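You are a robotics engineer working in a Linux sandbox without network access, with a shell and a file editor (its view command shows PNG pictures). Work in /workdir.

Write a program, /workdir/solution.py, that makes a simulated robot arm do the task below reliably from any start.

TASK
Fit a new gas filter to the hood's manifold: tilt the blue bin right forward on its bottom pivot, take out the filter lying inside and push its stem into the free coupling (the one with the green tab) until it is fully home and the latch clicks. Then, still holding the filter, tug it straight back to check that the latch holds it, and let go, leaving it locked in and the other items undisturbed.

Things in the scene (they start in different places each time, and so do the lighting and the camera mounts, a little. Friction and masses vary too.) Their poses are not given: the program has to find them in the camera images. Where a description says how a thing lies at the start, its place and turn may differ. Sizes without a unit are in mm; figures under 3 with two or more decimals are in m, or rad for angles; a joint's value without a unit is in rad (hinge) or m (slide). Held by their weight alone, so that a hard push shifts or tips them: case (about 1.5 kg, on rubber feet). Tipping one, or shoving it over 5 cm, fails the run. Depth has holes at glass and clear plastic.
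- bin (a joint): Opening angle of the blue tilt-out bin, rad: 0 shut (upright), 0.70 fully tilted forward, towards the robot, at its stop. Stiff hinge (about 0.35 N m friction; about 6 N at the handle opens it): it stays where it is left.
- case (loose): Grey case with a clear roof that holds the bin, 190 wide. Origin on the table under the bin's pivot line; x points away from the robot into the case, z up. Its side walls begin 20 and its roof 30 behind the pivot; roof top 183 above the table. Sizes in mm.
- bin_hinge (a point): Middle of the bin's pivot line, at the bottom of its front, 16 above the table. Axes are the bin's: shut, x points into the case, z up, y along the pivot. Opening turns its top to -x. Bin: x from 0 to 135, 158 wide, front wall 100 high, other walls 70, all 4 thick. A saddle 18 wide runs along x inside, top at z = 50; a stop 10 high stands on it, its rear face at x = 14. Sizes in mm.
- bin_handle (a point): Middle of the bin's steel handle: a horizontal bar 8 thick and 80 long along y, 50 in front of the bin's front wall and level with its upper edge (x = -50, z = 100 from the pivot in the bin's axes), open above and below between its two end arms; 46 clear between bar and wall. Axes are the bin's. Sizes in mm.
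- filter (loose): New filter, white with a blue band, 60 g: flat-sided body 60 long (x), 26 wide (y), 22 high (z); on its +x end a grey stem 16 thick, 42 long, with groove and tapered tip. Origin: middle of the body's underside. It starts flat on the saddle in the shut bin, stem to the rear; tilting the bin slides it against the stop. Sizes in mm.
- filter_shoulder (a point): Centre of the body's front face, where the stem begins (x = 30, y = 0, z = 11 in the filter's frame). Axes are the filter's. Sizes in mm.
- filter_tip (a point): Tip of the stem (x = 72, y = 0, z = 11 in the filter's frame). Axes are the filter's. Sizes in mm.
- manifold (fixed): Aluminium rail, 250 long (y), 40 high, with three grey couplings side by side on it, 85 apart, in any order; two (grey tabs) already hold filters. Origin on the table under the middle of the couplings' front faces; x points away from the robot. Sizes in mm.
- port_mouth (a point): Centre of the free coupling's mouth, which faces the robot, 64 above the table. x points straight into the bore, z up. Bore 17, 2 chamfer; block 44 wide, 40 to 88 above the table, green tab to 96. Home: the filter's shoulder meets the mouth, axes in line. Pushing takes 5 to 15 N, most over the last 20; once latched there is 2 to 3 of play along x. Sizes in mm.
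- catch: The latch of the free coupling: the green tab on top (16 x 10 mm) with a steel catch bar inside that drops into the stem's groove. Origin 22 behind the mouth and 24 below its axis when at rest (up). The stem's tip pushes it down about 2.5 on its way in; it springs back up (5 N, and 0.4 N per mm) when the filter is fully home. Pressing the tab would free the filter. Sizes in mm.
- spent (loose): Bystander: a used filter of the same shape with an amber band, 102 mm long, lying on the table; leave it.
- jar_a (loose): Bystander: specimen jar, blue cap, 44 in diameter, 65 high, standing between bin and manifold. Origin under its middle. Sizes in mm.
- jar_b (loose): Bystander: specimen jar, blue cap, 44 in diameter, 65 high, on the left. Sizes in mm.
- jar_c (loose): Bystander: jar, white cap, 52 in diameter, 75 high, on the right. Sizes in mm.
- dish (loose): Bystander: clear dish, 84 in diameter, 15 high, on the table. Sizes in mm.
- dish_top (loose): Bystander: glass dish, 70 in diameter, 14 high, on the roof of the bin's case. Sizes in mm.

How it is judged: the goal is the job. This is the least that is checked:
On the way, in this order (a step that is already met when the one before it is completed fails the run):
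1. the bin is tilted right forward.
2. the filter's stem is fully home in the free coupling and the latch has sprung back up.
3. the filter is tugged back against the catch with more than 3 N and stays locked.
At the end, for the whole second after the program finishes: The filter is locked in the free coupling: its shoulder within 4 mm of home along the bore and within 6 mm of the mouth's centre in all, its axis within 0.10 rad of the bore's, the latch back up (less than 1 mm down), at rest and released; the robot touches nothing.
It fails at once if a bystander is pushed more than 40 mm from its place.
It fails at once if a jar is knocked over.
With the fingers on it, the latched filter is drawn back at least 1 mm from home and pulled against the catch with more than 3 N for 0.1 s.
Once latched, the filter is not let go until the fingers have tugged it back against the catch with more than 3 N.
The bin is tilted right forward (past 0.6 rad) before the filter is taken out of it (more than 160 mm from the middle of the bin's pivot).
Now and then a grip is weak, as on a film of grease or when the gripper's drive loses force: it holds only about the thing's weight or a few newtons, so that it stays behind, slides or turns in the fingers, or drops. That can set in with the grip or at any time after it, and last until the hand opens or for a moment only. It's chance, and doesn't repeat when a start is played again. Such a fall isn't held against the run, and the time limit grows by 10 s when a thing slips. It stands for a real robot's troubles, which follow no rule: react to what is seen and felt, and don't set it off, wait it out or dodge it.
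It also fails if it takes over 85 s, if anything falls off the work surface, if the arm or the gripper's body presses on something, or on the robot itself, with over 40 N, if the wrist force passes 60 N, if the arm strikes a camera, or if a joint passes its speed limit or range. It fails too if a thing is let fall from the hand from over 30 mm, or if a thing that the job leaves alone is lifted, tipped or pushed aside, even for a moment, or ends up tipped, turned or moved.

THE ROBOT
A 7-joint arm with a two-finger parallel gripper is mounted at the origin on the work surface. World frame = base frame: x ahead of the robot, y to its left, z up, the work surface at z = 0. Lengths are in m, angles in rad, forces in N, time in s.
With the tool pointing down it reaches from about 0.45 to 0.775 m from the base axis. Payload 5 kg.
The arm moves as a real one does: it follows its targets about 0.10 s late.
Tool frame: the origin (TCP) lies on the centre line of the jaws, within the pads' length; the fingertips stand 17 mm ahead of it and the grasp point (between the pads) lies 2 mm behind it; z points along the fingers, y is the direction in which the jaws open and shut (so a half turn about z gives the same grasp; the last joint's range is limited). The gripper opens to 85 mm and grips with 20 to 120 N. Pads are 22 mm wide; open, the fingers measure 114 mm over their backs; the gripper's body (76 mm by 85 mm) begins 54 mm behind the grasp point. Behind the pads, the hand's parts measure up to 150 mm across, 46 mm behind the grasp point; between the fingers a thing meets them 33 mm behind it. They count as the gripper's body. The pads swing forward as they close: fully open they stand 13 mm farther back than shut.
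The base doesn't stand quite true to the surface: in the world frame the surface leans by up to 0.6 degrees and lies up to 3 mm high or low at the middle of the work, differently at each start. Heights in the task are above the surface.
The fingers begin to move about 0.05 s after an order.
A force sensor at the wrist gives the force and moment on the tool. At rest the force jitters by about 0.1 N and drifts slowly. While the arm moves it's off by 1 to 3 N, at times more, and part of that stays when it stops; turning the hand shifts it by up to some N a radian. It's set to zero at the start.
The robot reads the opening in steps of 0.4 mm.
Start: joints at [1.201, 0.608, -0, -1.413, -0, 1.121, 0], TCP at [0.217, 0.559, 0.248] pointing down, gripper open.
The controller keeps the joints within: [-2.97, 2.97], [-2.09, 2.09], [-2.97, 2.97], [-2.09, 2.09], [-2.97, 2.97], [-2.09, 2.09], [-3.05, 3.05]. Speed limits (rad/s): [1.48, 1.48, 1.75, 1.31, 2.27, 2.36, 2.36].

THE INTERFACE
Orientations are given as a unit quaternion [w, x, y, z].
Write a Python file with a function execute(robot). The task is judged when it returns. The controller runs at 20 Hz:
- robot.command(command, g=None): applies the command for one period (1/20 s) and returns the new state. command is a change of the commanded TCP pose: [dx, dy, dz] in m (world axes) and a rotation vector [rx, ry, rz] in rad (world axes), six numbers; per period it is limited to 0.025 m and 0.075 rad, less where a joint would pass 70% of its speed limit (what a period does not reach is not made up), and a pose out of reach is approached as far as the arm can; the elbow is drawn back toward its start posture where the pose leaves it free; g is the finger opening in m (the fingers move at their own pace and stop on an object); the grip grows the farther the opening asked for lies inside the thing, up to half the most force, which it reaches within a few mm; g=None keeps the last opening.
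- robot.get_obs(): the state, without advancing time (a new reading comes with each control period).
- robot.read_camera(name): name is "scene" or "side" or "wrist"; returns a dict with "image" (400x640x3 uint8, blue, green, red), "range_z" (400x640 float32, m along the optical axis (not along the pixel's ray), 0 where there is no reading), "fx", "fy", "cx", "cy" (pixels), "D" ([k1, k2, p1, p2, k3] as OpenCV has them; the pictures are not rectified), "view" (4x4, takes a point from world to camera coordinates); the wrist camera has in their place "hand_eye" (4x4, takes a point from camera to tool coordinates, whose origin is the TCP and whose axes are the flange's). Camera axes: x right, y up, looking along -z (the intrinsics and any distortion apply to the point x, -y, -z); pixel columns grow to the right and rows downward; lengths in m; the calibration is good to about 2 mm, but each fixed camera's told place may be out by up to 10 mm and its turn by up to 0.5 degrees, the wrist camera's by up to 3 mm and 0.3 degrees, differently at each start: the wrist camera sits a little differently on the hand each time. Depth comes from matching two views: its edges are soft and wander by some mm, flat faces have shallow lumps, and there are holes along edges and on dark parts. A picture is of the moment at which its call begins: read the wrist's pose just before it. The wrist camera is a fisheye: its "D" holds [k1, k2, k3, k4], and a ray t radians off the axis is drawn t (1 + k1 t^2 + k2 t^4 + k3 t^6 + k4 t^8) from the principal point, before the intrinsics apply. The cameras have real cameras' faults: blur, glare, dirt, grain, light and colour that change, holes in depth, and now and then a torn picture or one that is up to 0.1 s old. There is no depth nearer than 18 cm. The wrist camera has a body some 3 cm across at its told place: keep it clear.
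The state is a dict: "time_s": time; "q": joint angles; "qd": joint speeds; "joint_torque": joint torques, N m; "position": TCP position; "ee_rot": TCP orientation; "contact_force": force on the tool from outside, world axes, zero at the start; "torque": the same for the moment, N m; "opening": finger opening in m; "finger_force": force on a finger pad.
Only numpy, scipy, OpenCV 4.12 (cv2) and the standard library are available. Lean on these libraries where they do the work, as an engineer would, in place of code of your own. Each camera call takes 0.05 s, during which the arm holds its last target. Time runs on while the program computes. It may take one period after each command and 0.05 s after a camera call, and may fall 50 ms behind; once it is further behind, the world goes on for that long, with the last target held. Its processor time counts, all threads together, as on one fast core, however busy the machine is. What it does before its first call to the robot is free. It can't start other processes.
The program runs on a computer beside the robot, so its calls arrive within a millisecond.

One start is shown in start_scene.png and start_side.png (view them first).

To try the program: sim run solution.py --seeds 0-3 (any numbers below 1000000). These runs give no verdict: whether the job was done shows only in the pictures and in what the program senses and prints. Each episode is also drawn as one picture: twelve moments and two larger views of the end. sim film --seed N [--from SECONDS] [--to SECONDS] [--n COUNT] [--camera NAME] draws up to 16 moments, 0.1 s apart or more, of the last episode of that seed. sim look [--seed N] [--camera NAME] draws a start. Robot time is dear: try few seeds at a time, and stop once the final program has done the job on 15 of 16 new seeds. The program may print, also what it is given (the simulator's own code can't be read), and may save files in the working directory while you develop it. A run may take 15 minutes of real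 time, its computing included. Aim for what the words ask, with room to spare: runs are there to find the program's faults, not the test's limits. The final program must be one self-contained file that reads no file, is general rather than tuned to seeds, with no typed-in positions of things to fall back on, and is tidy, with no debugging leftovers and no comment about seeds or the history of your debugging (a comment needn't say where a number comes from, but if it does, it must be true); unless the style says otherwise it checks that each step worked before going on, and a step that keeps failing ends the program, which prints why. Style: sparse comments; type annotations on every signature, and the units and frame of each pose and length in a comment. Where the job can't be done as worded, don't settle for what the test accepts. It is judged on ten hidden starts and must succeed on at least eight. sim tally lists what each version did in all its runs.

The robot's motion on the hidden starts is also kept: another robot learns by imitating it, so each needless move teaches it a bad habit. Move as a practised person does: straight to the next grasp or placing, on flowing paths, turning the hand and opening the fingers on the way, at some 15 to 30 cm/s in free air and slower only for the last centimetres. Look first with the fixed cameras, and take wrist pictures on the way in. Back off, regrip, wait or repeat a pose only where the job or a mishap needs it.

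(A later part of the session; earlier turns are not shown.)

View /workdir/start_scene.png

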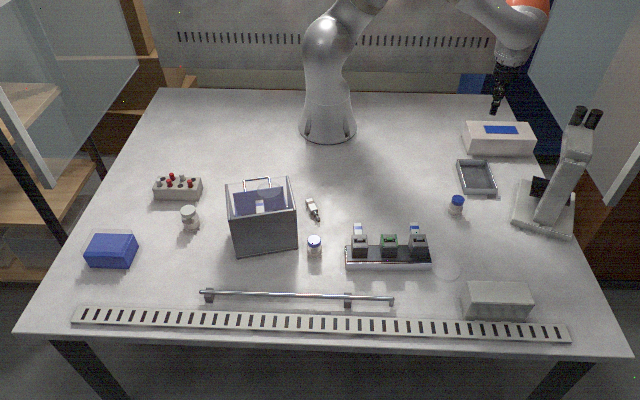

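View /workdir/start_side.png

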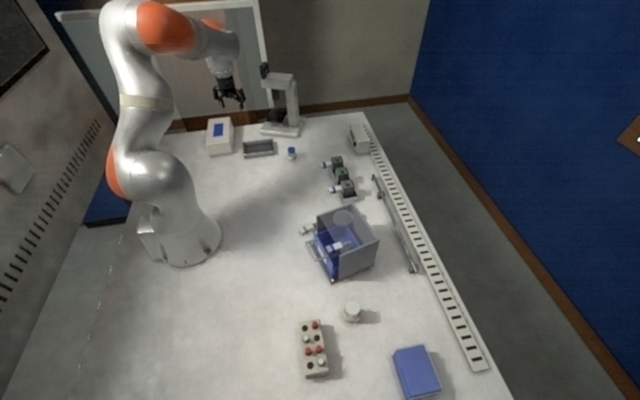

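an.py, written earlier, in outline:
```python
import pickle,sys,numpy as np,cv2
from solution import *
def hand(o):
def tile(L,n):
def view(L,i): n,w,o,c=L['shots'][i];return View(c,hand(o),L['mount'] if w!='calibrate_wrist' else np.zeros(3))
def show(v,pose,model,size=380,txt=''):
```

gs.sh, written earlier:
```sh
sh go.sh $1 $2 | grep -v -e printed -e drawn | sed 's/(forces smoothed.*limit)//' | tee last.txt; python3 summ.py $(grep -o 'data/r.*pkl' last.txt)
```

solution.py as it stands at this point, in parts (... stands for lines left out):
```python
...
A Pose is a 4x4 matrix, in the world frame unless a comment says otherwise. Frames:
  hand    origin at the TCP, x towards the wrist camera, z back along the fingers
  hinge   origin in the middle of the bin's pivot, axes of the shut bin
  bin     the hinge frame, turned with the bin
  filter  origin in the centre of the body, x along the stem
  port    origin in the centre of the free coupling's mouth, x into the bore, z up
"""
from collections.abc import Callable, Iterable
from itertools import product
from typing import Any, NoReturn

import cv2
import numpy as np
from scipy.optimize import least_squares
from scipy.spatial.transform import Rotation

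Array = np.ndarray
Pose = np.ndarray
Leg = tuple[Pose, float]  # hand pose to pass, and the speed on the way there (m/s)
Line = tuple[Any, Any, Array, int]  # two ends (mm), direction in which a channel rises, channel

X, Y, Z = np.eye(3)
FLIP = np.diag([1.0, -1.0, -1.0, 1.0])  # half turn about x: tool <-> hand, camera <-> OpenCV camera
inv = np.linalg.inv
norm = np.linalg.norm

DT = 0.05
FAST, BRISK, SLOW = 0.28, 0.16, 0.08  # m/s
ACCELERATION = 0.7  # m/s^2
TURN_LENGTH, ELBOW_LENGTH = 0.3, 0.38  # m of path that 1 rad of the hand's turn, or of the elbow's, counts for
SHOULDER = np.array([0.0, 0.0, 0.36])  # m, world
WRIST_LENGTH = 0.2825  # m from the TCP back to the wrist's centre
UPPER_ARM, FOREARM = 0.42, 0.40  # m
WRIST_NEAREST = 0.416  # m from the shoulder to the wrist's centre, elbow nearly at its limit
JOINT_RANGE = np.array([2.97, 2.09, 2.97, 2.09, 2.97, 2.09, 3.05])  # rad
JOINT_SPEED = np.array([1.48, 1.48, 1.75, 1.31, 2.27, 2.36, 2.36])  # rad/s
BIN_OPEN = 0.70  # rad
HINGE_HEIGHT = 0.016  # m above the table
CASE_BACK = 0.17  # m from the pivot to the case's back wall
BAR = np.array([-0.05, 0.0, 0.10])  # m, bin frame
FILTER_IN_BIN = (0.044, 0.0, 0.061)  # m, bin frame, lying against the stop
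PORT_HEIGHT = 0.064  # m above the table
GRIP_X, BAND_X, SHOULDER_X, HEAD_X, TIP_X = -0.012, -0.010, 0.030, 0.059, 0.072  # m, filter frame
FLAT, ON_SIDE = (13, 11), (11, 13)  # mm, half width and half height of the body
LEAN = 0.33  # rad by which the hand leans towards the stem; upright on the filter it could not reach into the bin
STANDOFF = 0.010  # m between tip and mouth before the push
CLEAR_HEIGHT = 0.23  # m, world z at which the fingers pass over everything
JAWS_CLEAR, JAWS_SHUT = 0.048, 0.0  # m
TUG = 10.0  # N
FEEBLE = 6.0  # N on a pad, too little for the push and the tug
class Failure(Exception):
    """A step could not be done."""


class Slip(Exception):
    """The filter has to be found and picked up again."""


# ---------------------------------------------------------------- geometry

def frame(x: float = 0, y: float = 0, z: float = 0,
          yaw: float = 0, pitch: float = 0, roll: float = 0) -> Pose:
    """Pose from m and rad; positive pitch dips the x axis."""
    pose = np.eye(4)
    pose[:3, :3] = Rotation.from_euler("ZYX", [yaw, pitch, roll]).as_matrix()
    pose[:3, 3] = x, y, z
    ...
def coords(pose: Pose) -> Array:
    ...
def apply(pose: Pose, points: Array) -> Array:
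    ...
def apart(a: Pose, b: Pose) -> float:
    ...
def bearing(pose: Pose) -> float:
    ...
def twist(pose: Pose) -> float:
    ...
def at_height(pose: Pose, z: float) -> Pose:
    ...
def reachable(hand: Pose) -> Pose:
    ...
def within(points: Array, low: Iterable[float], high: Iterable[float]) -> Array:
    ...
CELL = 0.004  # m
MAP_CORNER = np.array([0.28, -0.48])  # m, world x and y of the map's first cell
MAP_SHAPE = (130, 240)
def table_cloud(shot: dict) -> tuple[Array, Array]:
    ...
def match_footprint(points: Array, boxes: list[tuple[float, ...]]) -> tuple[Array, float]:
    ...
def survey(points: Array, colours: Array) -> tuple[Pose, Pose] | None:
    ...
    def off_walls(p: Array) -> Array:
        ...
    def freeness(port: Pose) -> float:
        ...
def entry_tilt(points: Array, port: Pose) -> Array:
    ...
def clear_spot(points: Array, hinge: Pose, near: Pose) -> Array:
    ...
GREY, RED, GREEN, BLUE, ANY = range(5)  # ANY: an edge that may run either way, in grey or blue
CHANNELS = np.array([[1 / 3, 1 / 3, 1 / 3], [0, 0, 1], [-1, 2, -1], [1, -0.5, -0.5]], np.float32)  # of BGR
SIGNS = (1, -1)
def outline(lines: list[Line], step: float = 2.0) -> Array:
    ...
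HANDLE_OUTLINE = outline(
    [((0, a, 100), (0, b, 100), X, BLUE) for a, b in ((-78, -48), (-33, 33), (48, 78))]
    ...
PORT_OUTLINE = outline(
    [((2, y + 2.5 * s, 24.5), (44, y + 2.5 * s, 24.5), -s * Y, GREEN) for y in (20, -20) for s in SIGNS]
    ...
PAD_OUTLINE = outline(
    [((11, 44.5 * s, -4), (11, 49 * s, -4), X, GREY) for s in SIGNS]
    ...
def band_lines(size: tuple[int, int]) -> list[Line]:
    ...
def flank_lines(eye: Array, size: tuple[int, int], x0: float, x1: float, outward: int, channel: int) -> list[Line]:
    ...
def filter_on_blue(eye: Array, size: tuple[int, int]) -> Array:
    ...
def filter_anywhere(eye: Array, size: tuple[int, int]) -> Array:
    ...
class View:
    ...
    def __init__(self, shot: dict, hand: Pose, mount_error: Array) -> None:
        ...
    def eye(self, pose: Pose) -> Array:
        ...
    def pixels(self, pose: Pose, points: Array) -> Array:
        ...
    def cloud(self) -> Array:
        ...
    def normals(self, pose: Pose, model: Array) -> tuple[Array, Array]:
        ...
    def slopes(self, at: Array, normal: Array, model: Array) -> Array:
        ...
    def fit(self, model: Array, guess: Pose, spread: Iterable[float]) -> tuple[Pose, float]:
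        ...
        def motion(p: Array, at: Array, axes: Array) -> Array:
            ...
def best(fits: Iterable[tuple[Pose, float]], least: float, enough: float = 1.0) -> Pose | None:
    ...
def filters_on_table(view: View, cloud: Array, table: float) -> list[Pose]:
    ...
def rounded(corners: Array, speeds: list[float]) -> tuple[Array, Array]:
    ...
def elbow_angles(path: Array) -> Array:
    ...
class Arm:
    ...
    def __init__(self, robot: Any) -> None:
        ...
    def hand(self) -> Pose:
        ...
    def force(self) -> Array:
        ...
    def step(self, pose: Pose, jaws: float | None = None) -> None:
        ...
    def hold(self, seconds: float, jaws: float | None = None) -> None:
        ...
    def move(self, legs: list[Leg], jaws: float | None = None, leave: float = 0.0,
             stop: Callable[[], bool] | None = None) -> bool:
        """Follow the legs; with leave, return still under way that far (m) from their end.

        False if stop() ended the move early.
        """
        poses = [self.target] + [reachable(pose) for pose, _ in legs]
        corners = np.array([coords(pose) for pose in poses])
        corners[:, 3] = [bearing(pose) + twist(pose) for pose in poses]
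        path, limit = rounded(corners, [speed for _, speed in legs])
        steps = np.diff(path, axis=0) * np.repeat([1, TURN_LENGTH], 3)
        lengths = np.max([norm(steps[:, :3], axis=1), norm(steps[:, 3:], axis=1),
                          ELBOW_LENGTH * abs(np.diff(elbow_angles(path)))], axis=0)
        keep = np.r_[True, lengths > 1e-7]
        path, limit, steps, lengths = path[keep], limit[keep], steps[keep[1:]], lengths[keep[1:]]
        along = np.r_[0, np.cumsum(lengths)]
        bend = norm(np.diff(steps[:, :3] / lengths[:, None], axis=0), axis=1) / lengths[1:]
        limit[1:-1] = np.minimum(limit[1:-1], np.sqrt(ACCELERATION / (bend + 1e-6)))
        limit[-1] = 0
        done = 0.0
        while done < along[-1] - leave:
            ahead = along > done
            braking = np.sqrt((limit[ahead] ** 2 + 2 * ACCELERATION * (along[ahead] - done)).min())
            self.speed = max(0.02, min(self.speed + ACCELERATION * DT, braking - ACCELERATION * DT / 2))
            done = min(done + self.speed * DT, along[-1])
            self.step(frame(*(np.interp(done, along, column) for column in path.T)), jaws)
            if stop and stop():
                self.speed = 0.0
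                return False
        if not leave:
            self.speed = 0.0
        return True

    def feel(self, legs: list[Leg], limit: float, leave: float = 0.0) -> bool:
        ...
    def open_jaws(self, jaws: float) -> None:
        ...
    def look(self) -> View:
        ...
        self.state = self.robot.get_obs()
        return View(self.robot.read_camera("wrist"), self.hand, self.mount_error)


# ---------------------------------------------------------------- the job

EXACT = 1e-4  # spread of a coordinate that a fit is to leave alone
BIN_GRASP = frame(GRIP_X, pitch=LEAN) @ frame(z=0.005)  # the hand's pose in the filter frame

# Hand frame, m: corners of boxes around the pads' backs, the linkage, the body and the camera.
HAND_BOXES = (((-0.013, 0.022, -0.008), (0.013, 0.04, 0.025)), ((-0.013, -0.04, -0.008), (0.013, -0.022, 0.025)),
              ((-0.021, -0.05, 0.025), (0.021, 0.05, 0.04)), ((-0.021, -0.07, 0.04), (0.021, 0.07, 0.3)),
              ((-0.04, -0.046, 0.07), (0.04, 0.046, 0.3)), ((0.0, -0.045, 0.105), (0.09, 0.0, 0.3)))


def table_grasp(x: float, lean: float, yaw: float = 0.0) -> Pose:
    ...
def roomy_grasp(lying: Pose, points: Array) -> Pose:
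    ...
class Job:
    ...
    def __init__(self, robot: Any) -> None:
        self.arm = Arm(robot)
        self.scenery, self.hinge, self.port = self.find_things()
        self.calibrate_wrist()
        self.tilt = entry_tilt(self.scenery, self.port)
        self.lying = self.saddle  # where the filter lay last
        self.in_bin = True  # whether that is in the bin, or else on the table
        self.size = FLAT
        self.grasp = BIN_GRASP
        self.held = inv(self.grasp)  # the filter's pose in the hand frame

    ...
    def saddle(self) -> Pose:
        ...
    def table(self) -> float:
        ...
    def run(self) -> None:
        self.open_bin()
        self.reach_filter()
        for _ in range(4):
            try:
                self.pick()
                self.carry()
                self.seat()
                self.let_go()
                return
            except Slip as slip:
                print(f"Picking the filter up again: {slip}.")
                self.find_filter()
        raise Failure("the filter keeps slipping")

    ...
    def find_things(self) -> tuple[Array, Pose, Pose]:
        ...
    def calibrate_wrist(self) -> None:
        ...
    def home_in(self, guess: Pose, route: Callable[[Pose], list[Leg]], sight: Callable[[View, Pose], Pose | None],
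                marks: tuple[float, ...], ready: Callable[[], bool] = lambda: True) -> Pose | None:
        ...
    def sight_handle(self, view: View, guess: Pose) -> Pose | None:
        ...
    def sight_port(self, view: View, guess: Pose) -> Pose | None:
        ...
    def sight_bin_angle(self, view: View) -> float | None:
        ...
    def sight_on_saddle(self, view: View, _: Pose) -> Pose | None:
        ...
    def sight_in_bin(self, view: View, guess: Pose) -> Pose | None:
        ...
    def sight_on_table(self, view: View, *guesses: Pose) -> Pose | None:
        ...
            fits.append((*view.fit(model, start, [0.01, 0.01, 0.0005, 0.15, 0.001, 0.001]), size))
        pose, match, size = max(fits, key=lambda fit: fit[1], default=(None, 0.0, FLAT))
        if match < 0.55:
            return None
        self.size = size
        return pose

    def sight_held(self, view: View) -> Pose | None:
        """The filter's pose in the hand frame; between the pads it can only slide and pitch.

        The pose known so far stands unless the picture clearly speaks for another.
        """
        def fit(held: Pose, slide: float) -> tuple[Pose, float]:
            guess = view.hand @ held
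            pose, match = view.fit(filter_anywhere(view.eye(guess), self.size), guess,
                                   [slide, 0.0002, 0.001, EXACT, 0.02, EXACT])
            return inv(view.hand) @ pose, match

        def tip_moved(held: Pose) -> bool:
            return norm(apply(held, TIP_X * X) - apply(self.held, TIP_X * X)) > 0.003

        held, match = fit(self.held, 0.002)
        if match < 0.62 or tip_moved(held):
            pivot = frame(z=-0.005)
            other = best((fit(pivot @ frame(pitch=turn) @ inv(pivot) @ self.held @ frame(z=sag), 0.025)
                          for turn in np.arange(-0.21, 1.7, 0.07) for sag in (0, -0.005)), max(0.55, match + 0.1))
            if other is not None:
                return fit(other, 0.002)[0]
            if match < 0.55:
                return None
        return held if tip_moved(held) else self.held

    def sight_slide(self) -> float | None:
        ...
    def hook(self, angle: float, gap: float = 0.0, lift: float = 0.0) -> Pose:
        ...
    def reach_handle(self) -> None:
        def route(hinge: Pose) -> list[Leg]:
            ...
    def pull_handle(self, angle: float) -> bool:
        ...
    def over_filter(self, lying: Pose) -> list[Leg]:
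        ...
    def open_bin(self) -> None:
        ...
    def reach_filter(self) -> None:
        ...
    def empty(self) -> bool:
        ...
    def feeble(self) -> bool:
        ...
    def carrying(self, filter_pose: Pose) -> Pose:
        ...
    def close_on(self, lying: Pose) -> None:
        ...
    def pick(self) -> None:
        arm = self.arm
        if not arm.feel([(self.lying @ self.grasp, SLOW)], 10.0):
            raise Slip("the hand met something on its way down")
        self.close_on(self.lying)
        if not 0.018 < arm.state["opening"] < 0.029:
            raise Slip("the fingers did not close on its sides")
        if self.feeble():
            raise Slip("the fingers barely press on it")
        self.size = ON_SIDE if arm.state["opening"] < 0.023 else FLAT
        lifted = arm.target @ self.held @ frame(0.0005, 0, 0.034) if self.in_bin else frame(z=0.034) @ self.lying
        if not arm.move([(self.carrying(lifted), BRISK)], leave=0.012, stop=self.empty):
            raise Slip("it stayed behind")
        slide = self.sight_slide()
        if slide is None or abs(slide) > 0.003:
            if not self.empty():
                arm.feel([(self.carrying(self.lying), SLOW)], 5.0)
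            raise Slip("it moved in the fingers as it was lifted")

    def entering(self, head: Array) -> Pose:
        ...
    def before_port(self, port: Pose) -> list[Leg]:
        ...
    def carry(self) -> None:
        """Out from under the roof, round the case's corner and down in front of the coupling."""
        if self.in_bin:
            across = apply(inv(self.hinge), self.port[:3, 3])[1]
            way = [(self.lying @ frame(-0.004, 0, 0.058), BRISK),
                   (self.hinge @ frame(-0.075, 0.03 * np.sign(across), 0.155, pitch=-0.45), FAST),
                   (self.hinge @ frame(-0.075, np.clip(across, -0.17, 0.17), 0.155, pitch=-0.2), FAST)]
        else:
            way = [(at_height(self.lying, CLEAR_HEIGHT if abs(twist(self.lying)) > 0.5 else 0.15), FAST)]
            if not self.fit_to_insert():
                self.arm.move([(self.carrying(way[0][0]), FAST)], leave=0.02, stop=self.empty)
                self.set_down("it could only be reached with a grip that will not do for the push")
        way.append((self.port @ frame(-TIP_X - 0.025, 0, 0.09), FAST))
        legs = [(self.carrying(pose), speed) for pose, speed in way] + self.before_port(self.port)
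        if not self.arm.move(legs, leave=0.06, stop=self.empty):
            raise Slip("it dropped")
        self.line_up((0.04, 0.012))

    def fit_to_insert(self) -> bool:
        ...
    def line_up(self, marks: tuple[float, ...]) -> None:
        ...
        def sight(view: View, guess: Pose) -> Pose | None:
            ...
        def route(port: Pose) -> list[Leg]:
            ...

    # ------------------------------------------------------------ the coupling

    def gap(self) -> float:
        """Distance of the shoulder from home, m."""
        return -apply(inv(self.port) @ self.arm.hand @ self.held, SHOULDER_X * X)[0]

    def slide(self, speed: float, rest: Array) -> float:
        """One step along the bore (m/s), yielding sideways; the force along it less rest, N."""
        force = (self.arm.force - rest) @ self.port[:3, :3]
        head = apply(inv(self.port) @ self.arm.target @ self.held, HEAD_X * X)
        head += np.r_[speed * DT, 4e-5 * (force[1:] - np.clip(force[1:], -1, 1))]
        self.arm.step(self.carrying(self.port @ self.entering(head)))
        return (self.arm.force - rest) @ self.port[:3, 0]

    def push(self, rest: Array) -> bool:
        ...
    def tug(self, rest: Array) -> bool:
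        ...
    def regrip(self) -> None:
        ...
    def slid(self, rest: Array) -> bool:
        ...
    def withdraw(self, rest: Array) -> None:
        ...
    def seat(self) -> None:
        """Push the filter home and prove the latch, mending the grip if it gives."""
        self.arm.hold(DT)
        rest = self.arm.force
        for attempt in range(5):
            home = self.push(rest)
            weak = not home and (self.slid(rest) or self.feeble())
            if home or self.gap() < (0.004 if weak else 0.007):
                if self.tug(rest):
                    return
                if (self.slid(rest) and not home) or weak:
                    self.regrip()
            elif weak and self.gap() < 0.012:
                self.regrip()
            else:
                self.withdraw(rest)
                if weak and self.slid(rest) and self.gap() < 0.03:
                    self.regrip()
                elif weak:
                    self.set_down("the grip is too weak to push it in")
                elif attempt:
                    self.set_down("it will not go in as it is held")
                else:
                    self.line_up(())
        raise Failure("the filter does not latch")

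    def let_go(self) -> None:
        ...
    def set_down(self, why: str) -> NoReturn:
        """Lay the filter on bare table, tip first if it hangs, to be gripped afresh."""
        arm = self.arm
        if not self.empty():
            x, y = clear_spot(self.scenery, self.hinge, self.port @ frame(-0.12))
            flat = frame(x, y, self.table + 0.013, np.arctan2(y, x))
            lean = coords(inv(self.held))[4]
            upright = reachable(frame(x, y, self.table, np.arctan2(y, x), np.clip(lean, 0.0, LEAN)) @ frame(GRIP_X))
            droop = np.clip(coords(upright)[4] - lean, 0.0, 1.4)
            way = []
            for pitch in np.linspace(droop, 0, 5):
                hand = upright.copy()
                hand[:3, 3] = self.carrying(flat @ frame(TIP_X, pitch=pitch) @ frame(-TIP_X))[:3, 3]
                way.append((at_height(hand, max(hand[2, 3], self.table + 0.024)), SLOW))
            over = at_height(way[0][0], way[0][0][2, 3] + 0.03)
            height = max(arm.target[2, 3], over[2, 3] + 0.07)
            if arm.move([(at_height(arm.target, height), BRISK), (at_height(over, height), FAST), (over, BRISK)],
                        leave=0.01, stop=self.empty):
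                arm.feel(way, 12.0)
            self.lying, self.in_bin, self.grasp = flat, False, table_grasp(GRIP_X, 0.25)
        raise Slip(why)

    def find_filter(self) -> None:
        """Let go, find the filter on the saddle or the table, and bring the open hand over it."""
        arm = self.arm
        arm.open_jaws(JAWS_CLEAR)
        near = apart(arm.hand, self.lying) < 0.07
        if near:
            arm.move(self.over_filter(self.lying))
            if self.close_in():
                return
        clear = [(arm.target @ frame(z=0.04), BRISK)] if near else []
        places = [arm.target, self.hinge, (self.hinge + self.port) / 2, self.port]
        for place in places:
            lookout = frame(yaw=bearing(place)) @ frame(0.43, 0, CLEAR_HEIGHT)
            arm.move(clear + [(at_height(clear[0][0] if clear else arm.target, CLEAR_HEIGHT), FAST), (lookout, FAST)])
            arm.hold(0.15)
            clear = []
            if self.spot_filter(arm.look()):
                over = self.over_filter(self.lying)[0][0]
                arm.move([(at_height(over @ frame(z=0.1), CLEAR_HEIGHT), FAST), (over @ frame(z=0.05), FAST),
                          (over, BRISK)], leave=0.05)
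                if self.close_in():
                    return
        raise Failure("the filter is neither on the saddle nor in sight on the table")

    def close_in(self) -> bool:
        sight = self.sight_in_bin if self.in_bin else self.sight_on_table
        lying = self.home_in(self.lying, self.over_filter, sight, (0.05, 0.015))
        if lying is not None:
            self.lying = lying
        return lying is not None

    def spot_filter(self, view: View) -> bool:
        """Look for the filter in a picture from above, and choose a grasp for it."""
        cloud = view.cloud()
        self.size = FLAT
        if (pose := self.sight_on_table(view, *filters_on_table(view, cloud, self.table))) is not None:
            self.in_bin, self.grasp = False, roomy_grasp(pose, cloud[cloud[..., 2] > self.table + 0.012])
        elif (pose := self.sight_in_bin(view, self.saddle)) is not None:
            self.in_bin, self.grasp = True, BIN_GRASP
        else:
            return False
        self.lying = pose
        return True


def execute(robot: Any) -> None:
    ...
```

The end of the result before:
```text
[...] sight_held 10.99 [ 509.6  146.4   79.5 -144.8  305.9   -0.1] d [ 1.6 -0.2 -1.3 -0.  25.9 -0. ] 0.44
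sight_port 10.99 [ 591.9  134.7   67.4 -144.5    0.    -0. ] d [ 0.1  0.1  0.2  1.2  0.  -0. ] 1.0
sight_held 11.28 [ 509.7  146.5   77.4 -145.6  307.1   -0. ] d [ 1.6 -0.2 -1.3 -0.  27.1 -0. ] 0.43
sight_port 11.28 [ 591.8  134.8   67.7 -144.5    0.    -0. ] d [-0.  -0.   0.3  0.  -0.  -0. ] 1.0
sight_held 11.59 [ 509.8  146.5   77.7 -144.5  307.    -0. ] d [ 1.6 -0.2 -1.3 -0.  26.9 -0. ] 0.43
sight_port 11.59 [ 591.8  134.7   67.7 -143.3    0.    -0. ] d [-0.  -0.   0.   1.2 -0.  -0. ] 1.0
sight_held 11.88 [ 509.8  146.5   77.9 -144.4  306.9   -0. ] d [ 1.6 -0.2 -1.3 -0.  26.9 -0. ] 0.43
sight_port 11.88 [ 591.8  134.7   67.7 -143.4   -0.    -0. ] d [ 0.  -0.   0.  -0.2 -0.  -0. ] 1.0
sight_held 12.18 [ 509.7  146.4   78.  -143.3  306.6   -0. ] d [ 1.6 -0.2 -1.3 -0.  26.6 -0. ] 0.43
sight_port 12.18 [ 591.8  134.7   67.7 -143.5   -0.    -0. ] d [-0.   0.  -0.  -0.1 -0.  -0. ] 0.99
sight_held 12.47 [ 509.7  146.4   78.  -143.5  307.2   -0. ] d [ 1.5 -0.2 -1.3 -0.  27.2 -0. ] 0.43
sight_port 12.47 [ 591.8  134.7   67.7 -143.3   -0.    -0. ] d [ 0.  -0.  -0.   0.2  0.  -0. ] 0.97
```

```bash
cd /workdir && python3 - <<'E'
from an import *
L=pickle.load(open('data/r22827850_5283.pkl','rb'))
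trace(L,['set_down'],np.eye(4),1)
print(coords(L['job']['port'])*1000)
E
```

View /workdir/a.png

```text
set_do 12.78 [ 500.6  147.9   93.2 -143.5  330.    -0. ] lag [0.  0.  1.7] F [-0.5 -0.1 -1.4] M [ -4.9 -38.9   0.6] 23.3 59
set_do 12.83 [ 500.6  147.9   93.9 -143.5  330.2   -0.1] lag [0.1 0.  4.5] F [-0.6 -0.3 -1.7] M [ -5.5 -38.8   0.1] 23.3 59
set_do 12.88 [ 500.5  147.9   96.  -143.6  330.4   -0.1] lag [0.1 0.  7.7] F [-0.5 -0.2 -2. ] M [ -5.5 -38.9   0.2] 23.3 59
set_do 12.93 [ 500.5  147.9   99.7 -143.6  330.5   -0.2] lag [ 0.1  0.  11. ] F [-0.8 -0.3 -1.7] M [ -7.  -42.    0.2] 23.3 59
set_do 12.98 [ 500.5  147.9  105.  -143.3  330.5   -0.2] lag [-1.   0.3 11.3] F [-0.9 -0.4 -1. ] M [ -7.5 -40.1  -0.3] 23.3 59
set_do 13.03 [ 500.1  148.   110.9 -140.4  330.1   -0. ] lag [-2.6  0.5  9. ] F [-0.3 -0.6  0.4] M [ -6.3 -40.2  -0.1] 23.3 59
set_do 13.08 [ 498.9  148.2  115.9 -133.9  329.9    0. ] lag [-3.5  0.7  6. ] F [-0.1 -0.7  0.8] M [ -6.5 -37.8  -0.8] 23.3 59
set_do 13.13 [ 497.2  148.6  119.4 -124.3  329.6    0.1] lag [-5.   1.   4.2] F [ 0.4 -0.8  0.7] M [ -8.1 -40.5  -0.6] 23.3 59
set_do 13.18 [ 494.8  149.1  121.7 -111.3  329.6    0.1] lag [-6.9  1.4  2.8] F [ 0.7 -1.   0.3] M [ -5.9 -40.7  -0.1] 23.3 59
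set_do 13.23 [491.4 149.7 123.3 -93.4 329.5   0.1] lag [-8.9  1.8  1.3] F [ 1.1 -0.7  0.3] M [ -5.4 -41.6  -0.3] 23.3 59
set_do 13.28 [487.  150.6 124.1 -69.9 329.6   0. ] lag [-10.9   2.2   0.5] F [ 1.2 -0.1  0.3] M [ -6.5 -41.8   1.4] 23.3 59
set_do 13.33 [481.4 151.7 124.4 -40.7 329.6  -0. ] lag [-13.    2.6   0.2] F [ 1.2 -0.1 -0.6] M [ -5.2 -43.5   0.9] 23.3 59
set_do 13.38 [474.9 153.  124.5  -5.9 329.7  -0.1] lag [-14.7   2.9   0.1] F [-0.1 -0.5 -0.7] M [ -2.8 -42.2   0. ] 23.3 59
set_do 13.43 [467.3 154.5 124.5  34.  329.8  -0.1] lag [-15.5   3.1   0.1] F [ 0.4 -0.3 -0.1] M [ -0.8 -41.3   0.2] 23.3 59
set_do 13.48 [459.3 156.1 124.5  76.7 329.8  -0.1] lag [-15.8   3.1   0.1] F [ 0.3 -0.8 -0.3] M [  1.7 -39.5   1.4] 23.3 59
set_do 13.53 [451.  157.8 124.6 120.6 329.9  -0.1] lag [-16.    3.1   0. ] F [ 0.3 -0.2 -0.3] M [  2.4 -37.2   0.6] 23.3 59
set_do 13.58 [442.6 159.5 124.6 165.1 329.9  -0.1] lag [-15.7   3.   -0.3] F [-0.4 -0.7 -0.7] M [  6.9 -38.3  -0.5] 23.3 59
set_do 13.63 [434.4 161.1 124.4 209.  329.9  -0.1] lag [-14.5   2.8  -1.4] F [-0.4  0.8  0.2] M [  8.8 -35.    0.1] 23.3 59
set_do 13.68 [426.7 162.7 123.8 249.9 329.9  -0. ] lag [-12.7   2.4  -3. ] F [-0.7  1.3  0.6] M [ 11.  -32.1  -1.2] 23.3 59
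set_do 13.73 [419.9 164.  122.3 286.2 329.8  -0. ] lag [-10.7   2.   -4.8] F [-1.2  0.4  1.1] M [ 12.7 -28.8  -1.2] 23.3 59
set_do 13.78 [414.1 165.2 120.  316.9 329.8  -0. ] lag [-8.6  1.5 -6.2] F [-1.2  0.6  0.2] M [ 13.5 -28.1  -0.8] 23.3 59
set_do 13.83 [409.4 166.1 116.8 342.  329.8  -0. ] lag [-7.1  1.3 -8.3] F [-1.  -0.1  0.6] M [ 13.8 -30.2  -1.5] 23.3 59
set_do 13.88 [405.6 166.8 112.6 362.4 329.8  -0. ] lag [ -5.6   1.  -10.7] F [-1.4  0.4  0.1] M [ 14.2 -28.3  -0.6] 23.3 59
set_do 13.93 [402.6 167.4 107.2 378.5 329.7  -0. ] lag [ -3.8   0.6 -13.4] F [-1.3 -0.3  0.9] M [ 14.7 -27.7  -0.3] 23.3 59
set_do 13.98 [400.5 167.8 100.4 389.5 329.8  -0. ] lag [ -1.8   0.2 -14.3] F [-1.2 -0.   0.7] M [ 17.5 -29.7  -1.6] 23.3 59
set_do 14.03 [399.4 168.1  93.  395.4 329.9   0. ] lag [ -0.7  -0.  -14.2] F [-0.8 -0.4 -0.6] M [ 17.2 -32.8  -0.3] 23.3 59
set_do 14.08 [399.  168.1  85.6 397.8 329.9   0.1] lag [ -0.3  -0.1 -14.1] F [-0.1 -0.5 -0.8] M [ 15.7 -31.9  -0.1] 23.3 59
set_do 14.13 [398.8 168.1  78.2 398.5 330.    0.1] lag [ -0.1  -0.1 -13.5] F [ 0.1 -0.6 -0.3] M [ 14.3 -34.9  -0.8] 23.3 59
set_do 14.18 [398.7 168.1  71.1 398.8 330.1   0.1] lag [ -0.   -0.  -11.5] F [ 0.1  0.1 -1.6] M [ 15.8 -37.7  -0.1] 23.3 59
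set_do 14.23 [398.6 168.1  64.8 398.9 330.2   0.1] lag [ 0.  -0.  -8.9] F [ 0.1  0.1 -2.9] M [ 15.4 -37.7   1.2] 23.3 59
set_do 14.28 [398.6 168.   59.9 398.9 330.3   0. ] lag [ 0.1  0.  -7.4] F [-0.3 -0.2 -2. ] M [ 16.7 -36.3  -0.4] 23.3 59
set_do 14.33 [398.6 168.1  55.9 399.  330.2   0. ] lag [ 0.   0.  -6.6] F [ 0.   0.1 -0.6] M [ 15.9 -36.5   0.2] 23.3 59
set_do 14.38 [398.6 168.1  52.3 399.  330.2   0. ] lag [ 0.   0.  -6.7] F [-0.6 -0.3 -0.2] M [ 15.2 -35.8  -1.1] 23.3 59
set_do 14.43 [398.7 168.1  48.8 399.  330.1   0. ] lag [ 0.  -0.  -6.6] F [-0.6 -0.2 -0.1] M [ 14.7 -36.5   0.4] 23.3 59
set_do 14.48 [398.7 168.1  45.4 399.  330.    0. ] lag [ 0.  -0.  -6.3] F [-0.8  0.2 -0.8] M [ 14.9 -35.   -0.2] 23.3 59
set_do 14.53 [398.7 168.1  42.  399.  330.1   0. ] lag [ 0.  -0.  -6.6] F [-1.  -0.3  1.4] M [ 11.  -24.9  -0.3] 23.3 59
set_do 14.58 [398.6 168.   38.7 399.  330.4  -0. ] lag [ 0.1  0.  -6.6] F [-3.2 -1.5 13.5] M [-37.1  89.5   0.5] 23.3 60
set_do 14.63 [398.4 167.9  36.1 399.  331.8  -0.1] lag [0.2 0.1 2.6] F [ -2.7  -0.9 107.9] M [-257.1  628.1   -1.5] 23.3 69
[ 598.  134.   64. -140.    0.    0.]
```

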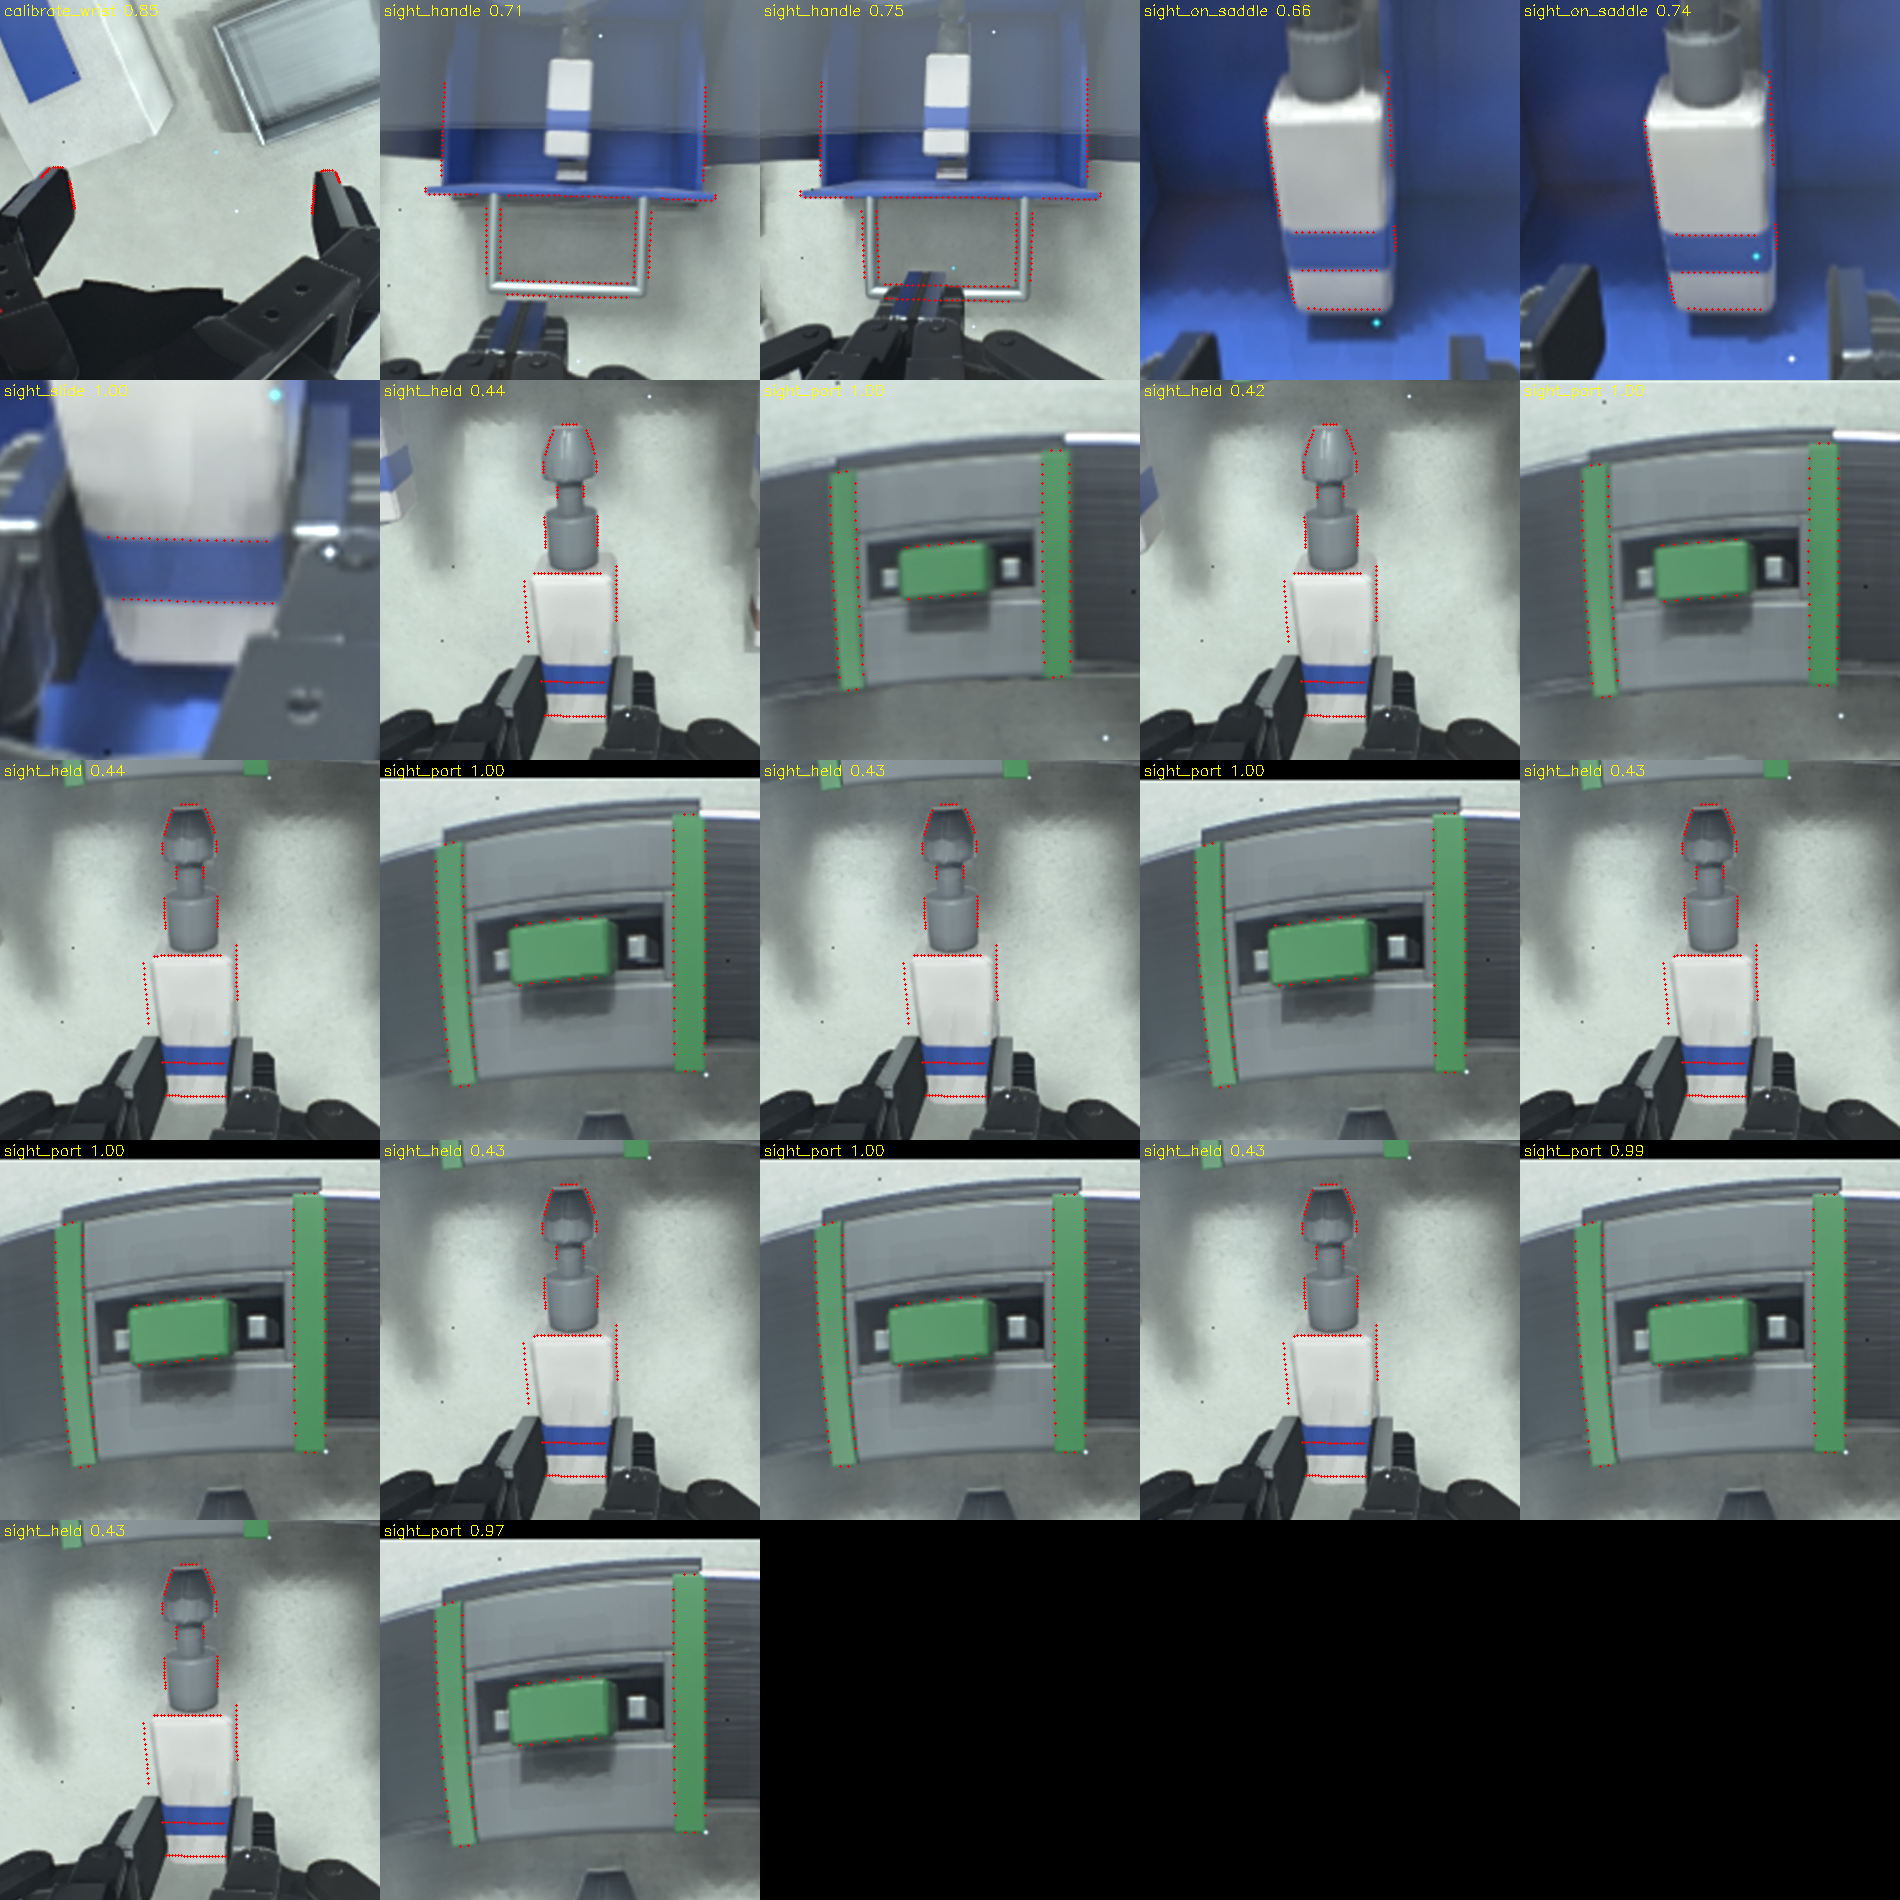

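```bash
cd /workdir && cp solution.py v_prev.py && python3 - <<'E'
s=open('solution.py').read()
def R(a,b,n=1):
    global s
    assert s.count(a)==n,(a,s.count(a))
    s=s.replace(a,b)
R('FAST, BRISK, SLOW = 0.28, 0.16, 0.08  # m/s','FAST, BRISK, SLOW, CREEP = 0.28, 0.16, 0.08, 0.015  # m/s; the stiff arm may meet the table only at CREEP')
R('self.speed = max(0.02, min(self.speed + ACCELERATION * DT, braking - ACCELERATION * DT / 2))',
  'self.speed = max(CREEP, min(self.speed + ACCELERATION * DT, braking - ACCELERATION * DT / 2))')
R('from collections.abc import Callable, Iterable\n','from collections.abc import Callable, Iterable\nfrom enum import Enum\n')
R('''# ---------------------------------------------------------------- geometry
''','''class Place(Enum):
    """Where the filter can be picked up."""
    BIN, TABLE, BORE = range(3)


# ---------------------------------------------------------------- geometry
''')
R('''        self.in_bin = True  # whether that is in the bin, or else on the table
''','''        self.place = Place.BIN
''')
R('''    def sight_held(self''','''    def sight_in_bore(self, view: View, _: Pose) -> Pose | None:
        """The filter left part of the way in, its rear drooping about the stem's head."""
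        w, h = self.size
        ends = [((29.7 * s, 3 - w, h - 0.6), (29.7 * s, w - 3, h - 0.6), X, ANY) for s in SIGNS]
        model = outline(band_lines(self.size) + ends, 1.0)
        fits = (view.fit(model, self.port @ frame(depth, 0, -0.001, pitch=-droop) @ frame(-HEAD_X),
                         [0.002, 0.0005, 0.001, 0.02, 0.02, EXACT])
                for depth in np.arange(0.004, 0.031, 0.003) for droop in np.arange(0.04, 0.62 - 0.016 * 1000 * depth, 0.07))
        return best(fits, 0.6)

    def sight_held(self''')
R("for sag in (0, -0.005)), max(0.55, match + 0.1))","for sag in (0, -0.005, -0.01, -0.015)),\n                         max(0.55, match + 0.1))")
R('''        if not arm.feel([(self.lying @ self.grasp, SLOW)], 10.0):
''','''        hand = self.lying @ self.grasp
        way = [(hand @ frame(z=0.006), SLOW), (hand, CREEP)] if self.place is Place.TABLE else [(hand, SLOW)]
        if not arm.feel(way, 8.0):
''')
R('''        self.size = ON_SIDE if arm.state["opening"] < 0.023 else FLAT
        lifted = arm.target @ self.held @ frame(0.0005, 0, 0.034) if self.in_bin else frame(z=0.034) @ self.lying
''','''        self.size = ON_SIDE if arm.state["opening"] < 0.022 else FLAT

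    def lift(self) -> None:
        arm = self.arm
        lifted = self.lying @ frame(0.0005, 0, 0.034) if self.place is Place.BIN else frame(z=0.034) @ self.lying
''')
R('''                arm.feel([(self.carrying(self.lying), SLOW)], 5.0)
''','''                arm.feel([(self.carrying(self.lying), CREEP)], 5.0)
''')
R('''                self.pick()
                self.carry()
''','''                self.pick()
                if self.place is Place.BORE:
                    self.level()
                else:
                    self.lift()
                    self.carry()
''')
R('''        if self.in_bin:
            across''','''        if self.place is Place.BIN:
            across''')
R('''    def slide(self, speed''','''    def level(self) -> None:
        """Raise the rear of a filter that droops in the bore."""
        depth = apply(inv(self.port) @ self.lying, HEAD_X * X)[0]
        self.arm.feel([(self.carrying(self.port @ self.entering(depth * X)), 0.04)], 12.0)

    def slide(self, speed''')
R('''            elif weak and self.gap() < 0.012:
                self.regrip()
            else:
                self.withdraw(rest)
                if weak and self.slid(rest) and self.gap() < 0.03:
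                    self.regrip()
                elif weak:
''','''            elif weak and self.gap() < 0.009:
                self.regrip()
            else:
                self.withdraw(rest)
                if weak and self.slid(rest) and self.gap() < 0.024:
                    raise Slip("it stayed in the bore")
                if weak:
''')
R('''            way = []
            for pitch''','''            way = []
            for pitch''')
R("way.append((at_height(hand, max(hand[2, 3], self.table + 0.024)), SLOW))","way.append((at_height(hand, max(hand[2, 3], self.table + 0.024)), 0.04 if pitch > 0.3 else CREEP))")
R('''            over = at_height(way[0][0], way[0][0][2, 3] + 0.03)
            height = max(arm.target[2, 3], over[2, 3] + 0.07)
            if arm.move([(at_height(arm.target, height), BRISK), (at_height(over, height), FAST), (over, BRISK)],
                        leave=0.01, stop=self.empty):
                arm.feel(way, 12.0)
            self.lying, self.in_bin, self.grasp = flat, False, table_grasp(GRIP_X, 0.25)
''','''            over = at_height(way[0][0], way[0][0][2, 3] + 0.03)
            height = max(arm.target[2, 3], over[2, 3] + 0.07)
            if arm.move([(at_height(arm.target, height), BRISK), (at_height(over, height), FAST), (over, BRISK)],
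                        stop=self.empty):
                arm.feel(way, 5.0 if droop < 0.3 else 10.0)
            self.lying, self.place, self.grasp = flat, Place.TABLE, table_grasp(GRIP_X, 0.25)
''')
R('''        """Let go, find the filter on the saddle or the table, and bring the open hand over it."""
        arm = self.arm
        arm.open_jaws(JAWS_CLEAR)
        near = apart(arm.hand, self.lying) < 0.07
''','''        """Let go, find the filter, and bring the open hand over it."""
        arm = self.arm
        arm.open_jaws(JAWS_CLEAR)
        in_bore = self.port @ frame(-SHOULDER_X - 0.018)
        if within(apply(inv(in_bore), arm.hand[:3, 3]), (-0.06, -0.02, -0.02), (0.03, 0.02, 0.024)):
            self.lying, self.place, self.grasp = in_bore, Place.BORE, BORE_GRASP
        near = apart(arm.hand, self.lying) < 0.07
''')
R('''        sight = self.sight_in_bin if self.in_bin else self.sight_on_table
        lying = self.home_in(self.lying, self.over_filter, sight, (0.05, 0.015))
''','''        sights = {Place.BIN: self.sight_in_bin, Place.TABLE: self.sight_on_table, Place.BORE: self.sight_in_bore}
        lying = self.home_in(self.lying, self.over_filter, sights[self.place], (0.05, 0.015))
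''')
R("self.in_bin, self.grasp = False, roomy","self.place, self.grasp = Place.TABLE, roomy")
R("self.in_bin, self.grasp = True, BIN_GRASP","self.place, self.grasp = Place.BIN, BIN_GRASP")
R('''  # the hand's pose in the filter frame
''','''  # the hand's pose in the filter frame
BORE_GRASP = frame(GRIP_X, pitch=LEAN) @ frame(z=0.005)
''')
open('solution.py','w').write(s)
E
cat > t_held.py <<'E'
from an import *
import time
L=pickle.load(open(sys.argv[1],'rb'))
J=Job.__new__(Job);J.__dict__.update(L['job']);J.size=FLAT;J.held=inv(BIN_GRASP)
R=[]
for i,(n,w,o,c) in enumerate(L['shots']):
    if w=='line_up':
        v=view(L,i);t=time.process_time();h=J.sight_held(v)
        print(None if h is None else coords(inv(h))*1000,h is J.held,time.process_time()-t)
        if h is not None:
            J.held=h;p=v.hand@h;R.append(show(v,p,filter_anywhere(v.eye(p),FLAT),txt='%.2f'%v.fit(filter_anywhere(v.eye(p),FLAT),p,[1e-4]*6)[1]))
if R:cv2.imwrite('a.png',tile(R,4))
E
python3 t_held.py data/r22827850_5283.pkl
```

```text
[-11.5   0.2  23.8  -0.  205.8  -0. ] False 0.419421053
[-11.5   0.2  23.8  -0.  205.8  -0. ] True 0.004642393999999994
[-11.5   0.2  23.8  -0.  205.8  -0. ] True 0.0046653429999998774
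[-11.5   0.2  23.8  -0.  205.8  -0. ] True 0.00486462299999979
[-11.5   0.2  23.8  -0.  205.8  -0. ] True 0.004516153999999828
[-11.5   0.2  23.8  -0.  205.8  -0. ] True 0.0047099530000001
[-11.5   0.2  23.8  -0.  205.8  -0. ] True 0.004340083999999855
[-11.5   0.2  23.8  -0.  205.8  -0. ] True 0.004405532999999906
```

```bash
cd /workdir && python3 - <<'E'
s=open('solution.py').read()
s=s.replace("BORE_GRASP = frame(GRIP_X, pitch=LEAN) @ frame(z=0.005)\n","").replace("BORE_GRASP","BODY_GRASP").replace("BIN_GRASP","BODY_GRASP")
s=s.replace("0.04 if pitch > 0.3 else CREEP","CREEP").replace("arm.feel(way, 5.0 if droop < 0.3 else 10.0)","arm.feel(way, 6.0)")
s=s.replace("""                for depth in np.arange(0.004, 0.031, 0.003) for droop in np.arange(0.04, 0.62 - 0.016 * 1000 * depth, 0.07))
""","""                for depth in np.arange(0.004, 0.031, 0.003) for droop in np.arange(0.04, 0.62 - 16 * depth, 0.07))
""")
open('solution.py','w').write(s)
E
sed -i 's/BIN_GRASP/BODY_GRASP/' t_held.py
sh gs.sh 25 h_push.py; cp last.txt l25.txt; sh gs.sh 27 h_jolt.py
```

```text
seed 25: ran (28.35 s, 1.3 s of it while the program computed)
  peaks : {'wrist_N': 6.72, 'joint_speed': 0.57}
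    Picking the filter up again: it was lost from sight at the coupling.
    Stopped: the filter is neither on the saddle nor in sight on the table.
    data/r22969135_6123.pkl
1 run
seed 27: ran (22.6 s, 0.45 s of it while the program computed)
  peaks : {'wrist_N': 15.66, 'joint_speed': 0.51}
    Picking the filter up again: it slid or turned too far.
    The filter is locked in and held the tug.
    data/r22995185_5283.pkl
1 run
Traceback (most recent call last):
  File "/workdir/summ.py", line 9, in <module>
    L=pickle.load(open(fn,'rb'));J=L['job'];H,P=J['hinge'],J['port'];S=L['steps']
ModuleNotFoundError: No module named 'program'
Traceback (most recent call last):
  File "/workdir/summ.py", line 9, in <module>
    L=pickle.load(open(fn,'rb'));J=L['job'];H,P=J['hinge'],J['port'];S=L['steps']
ModuleNotFoundError: No module named 'program'
```

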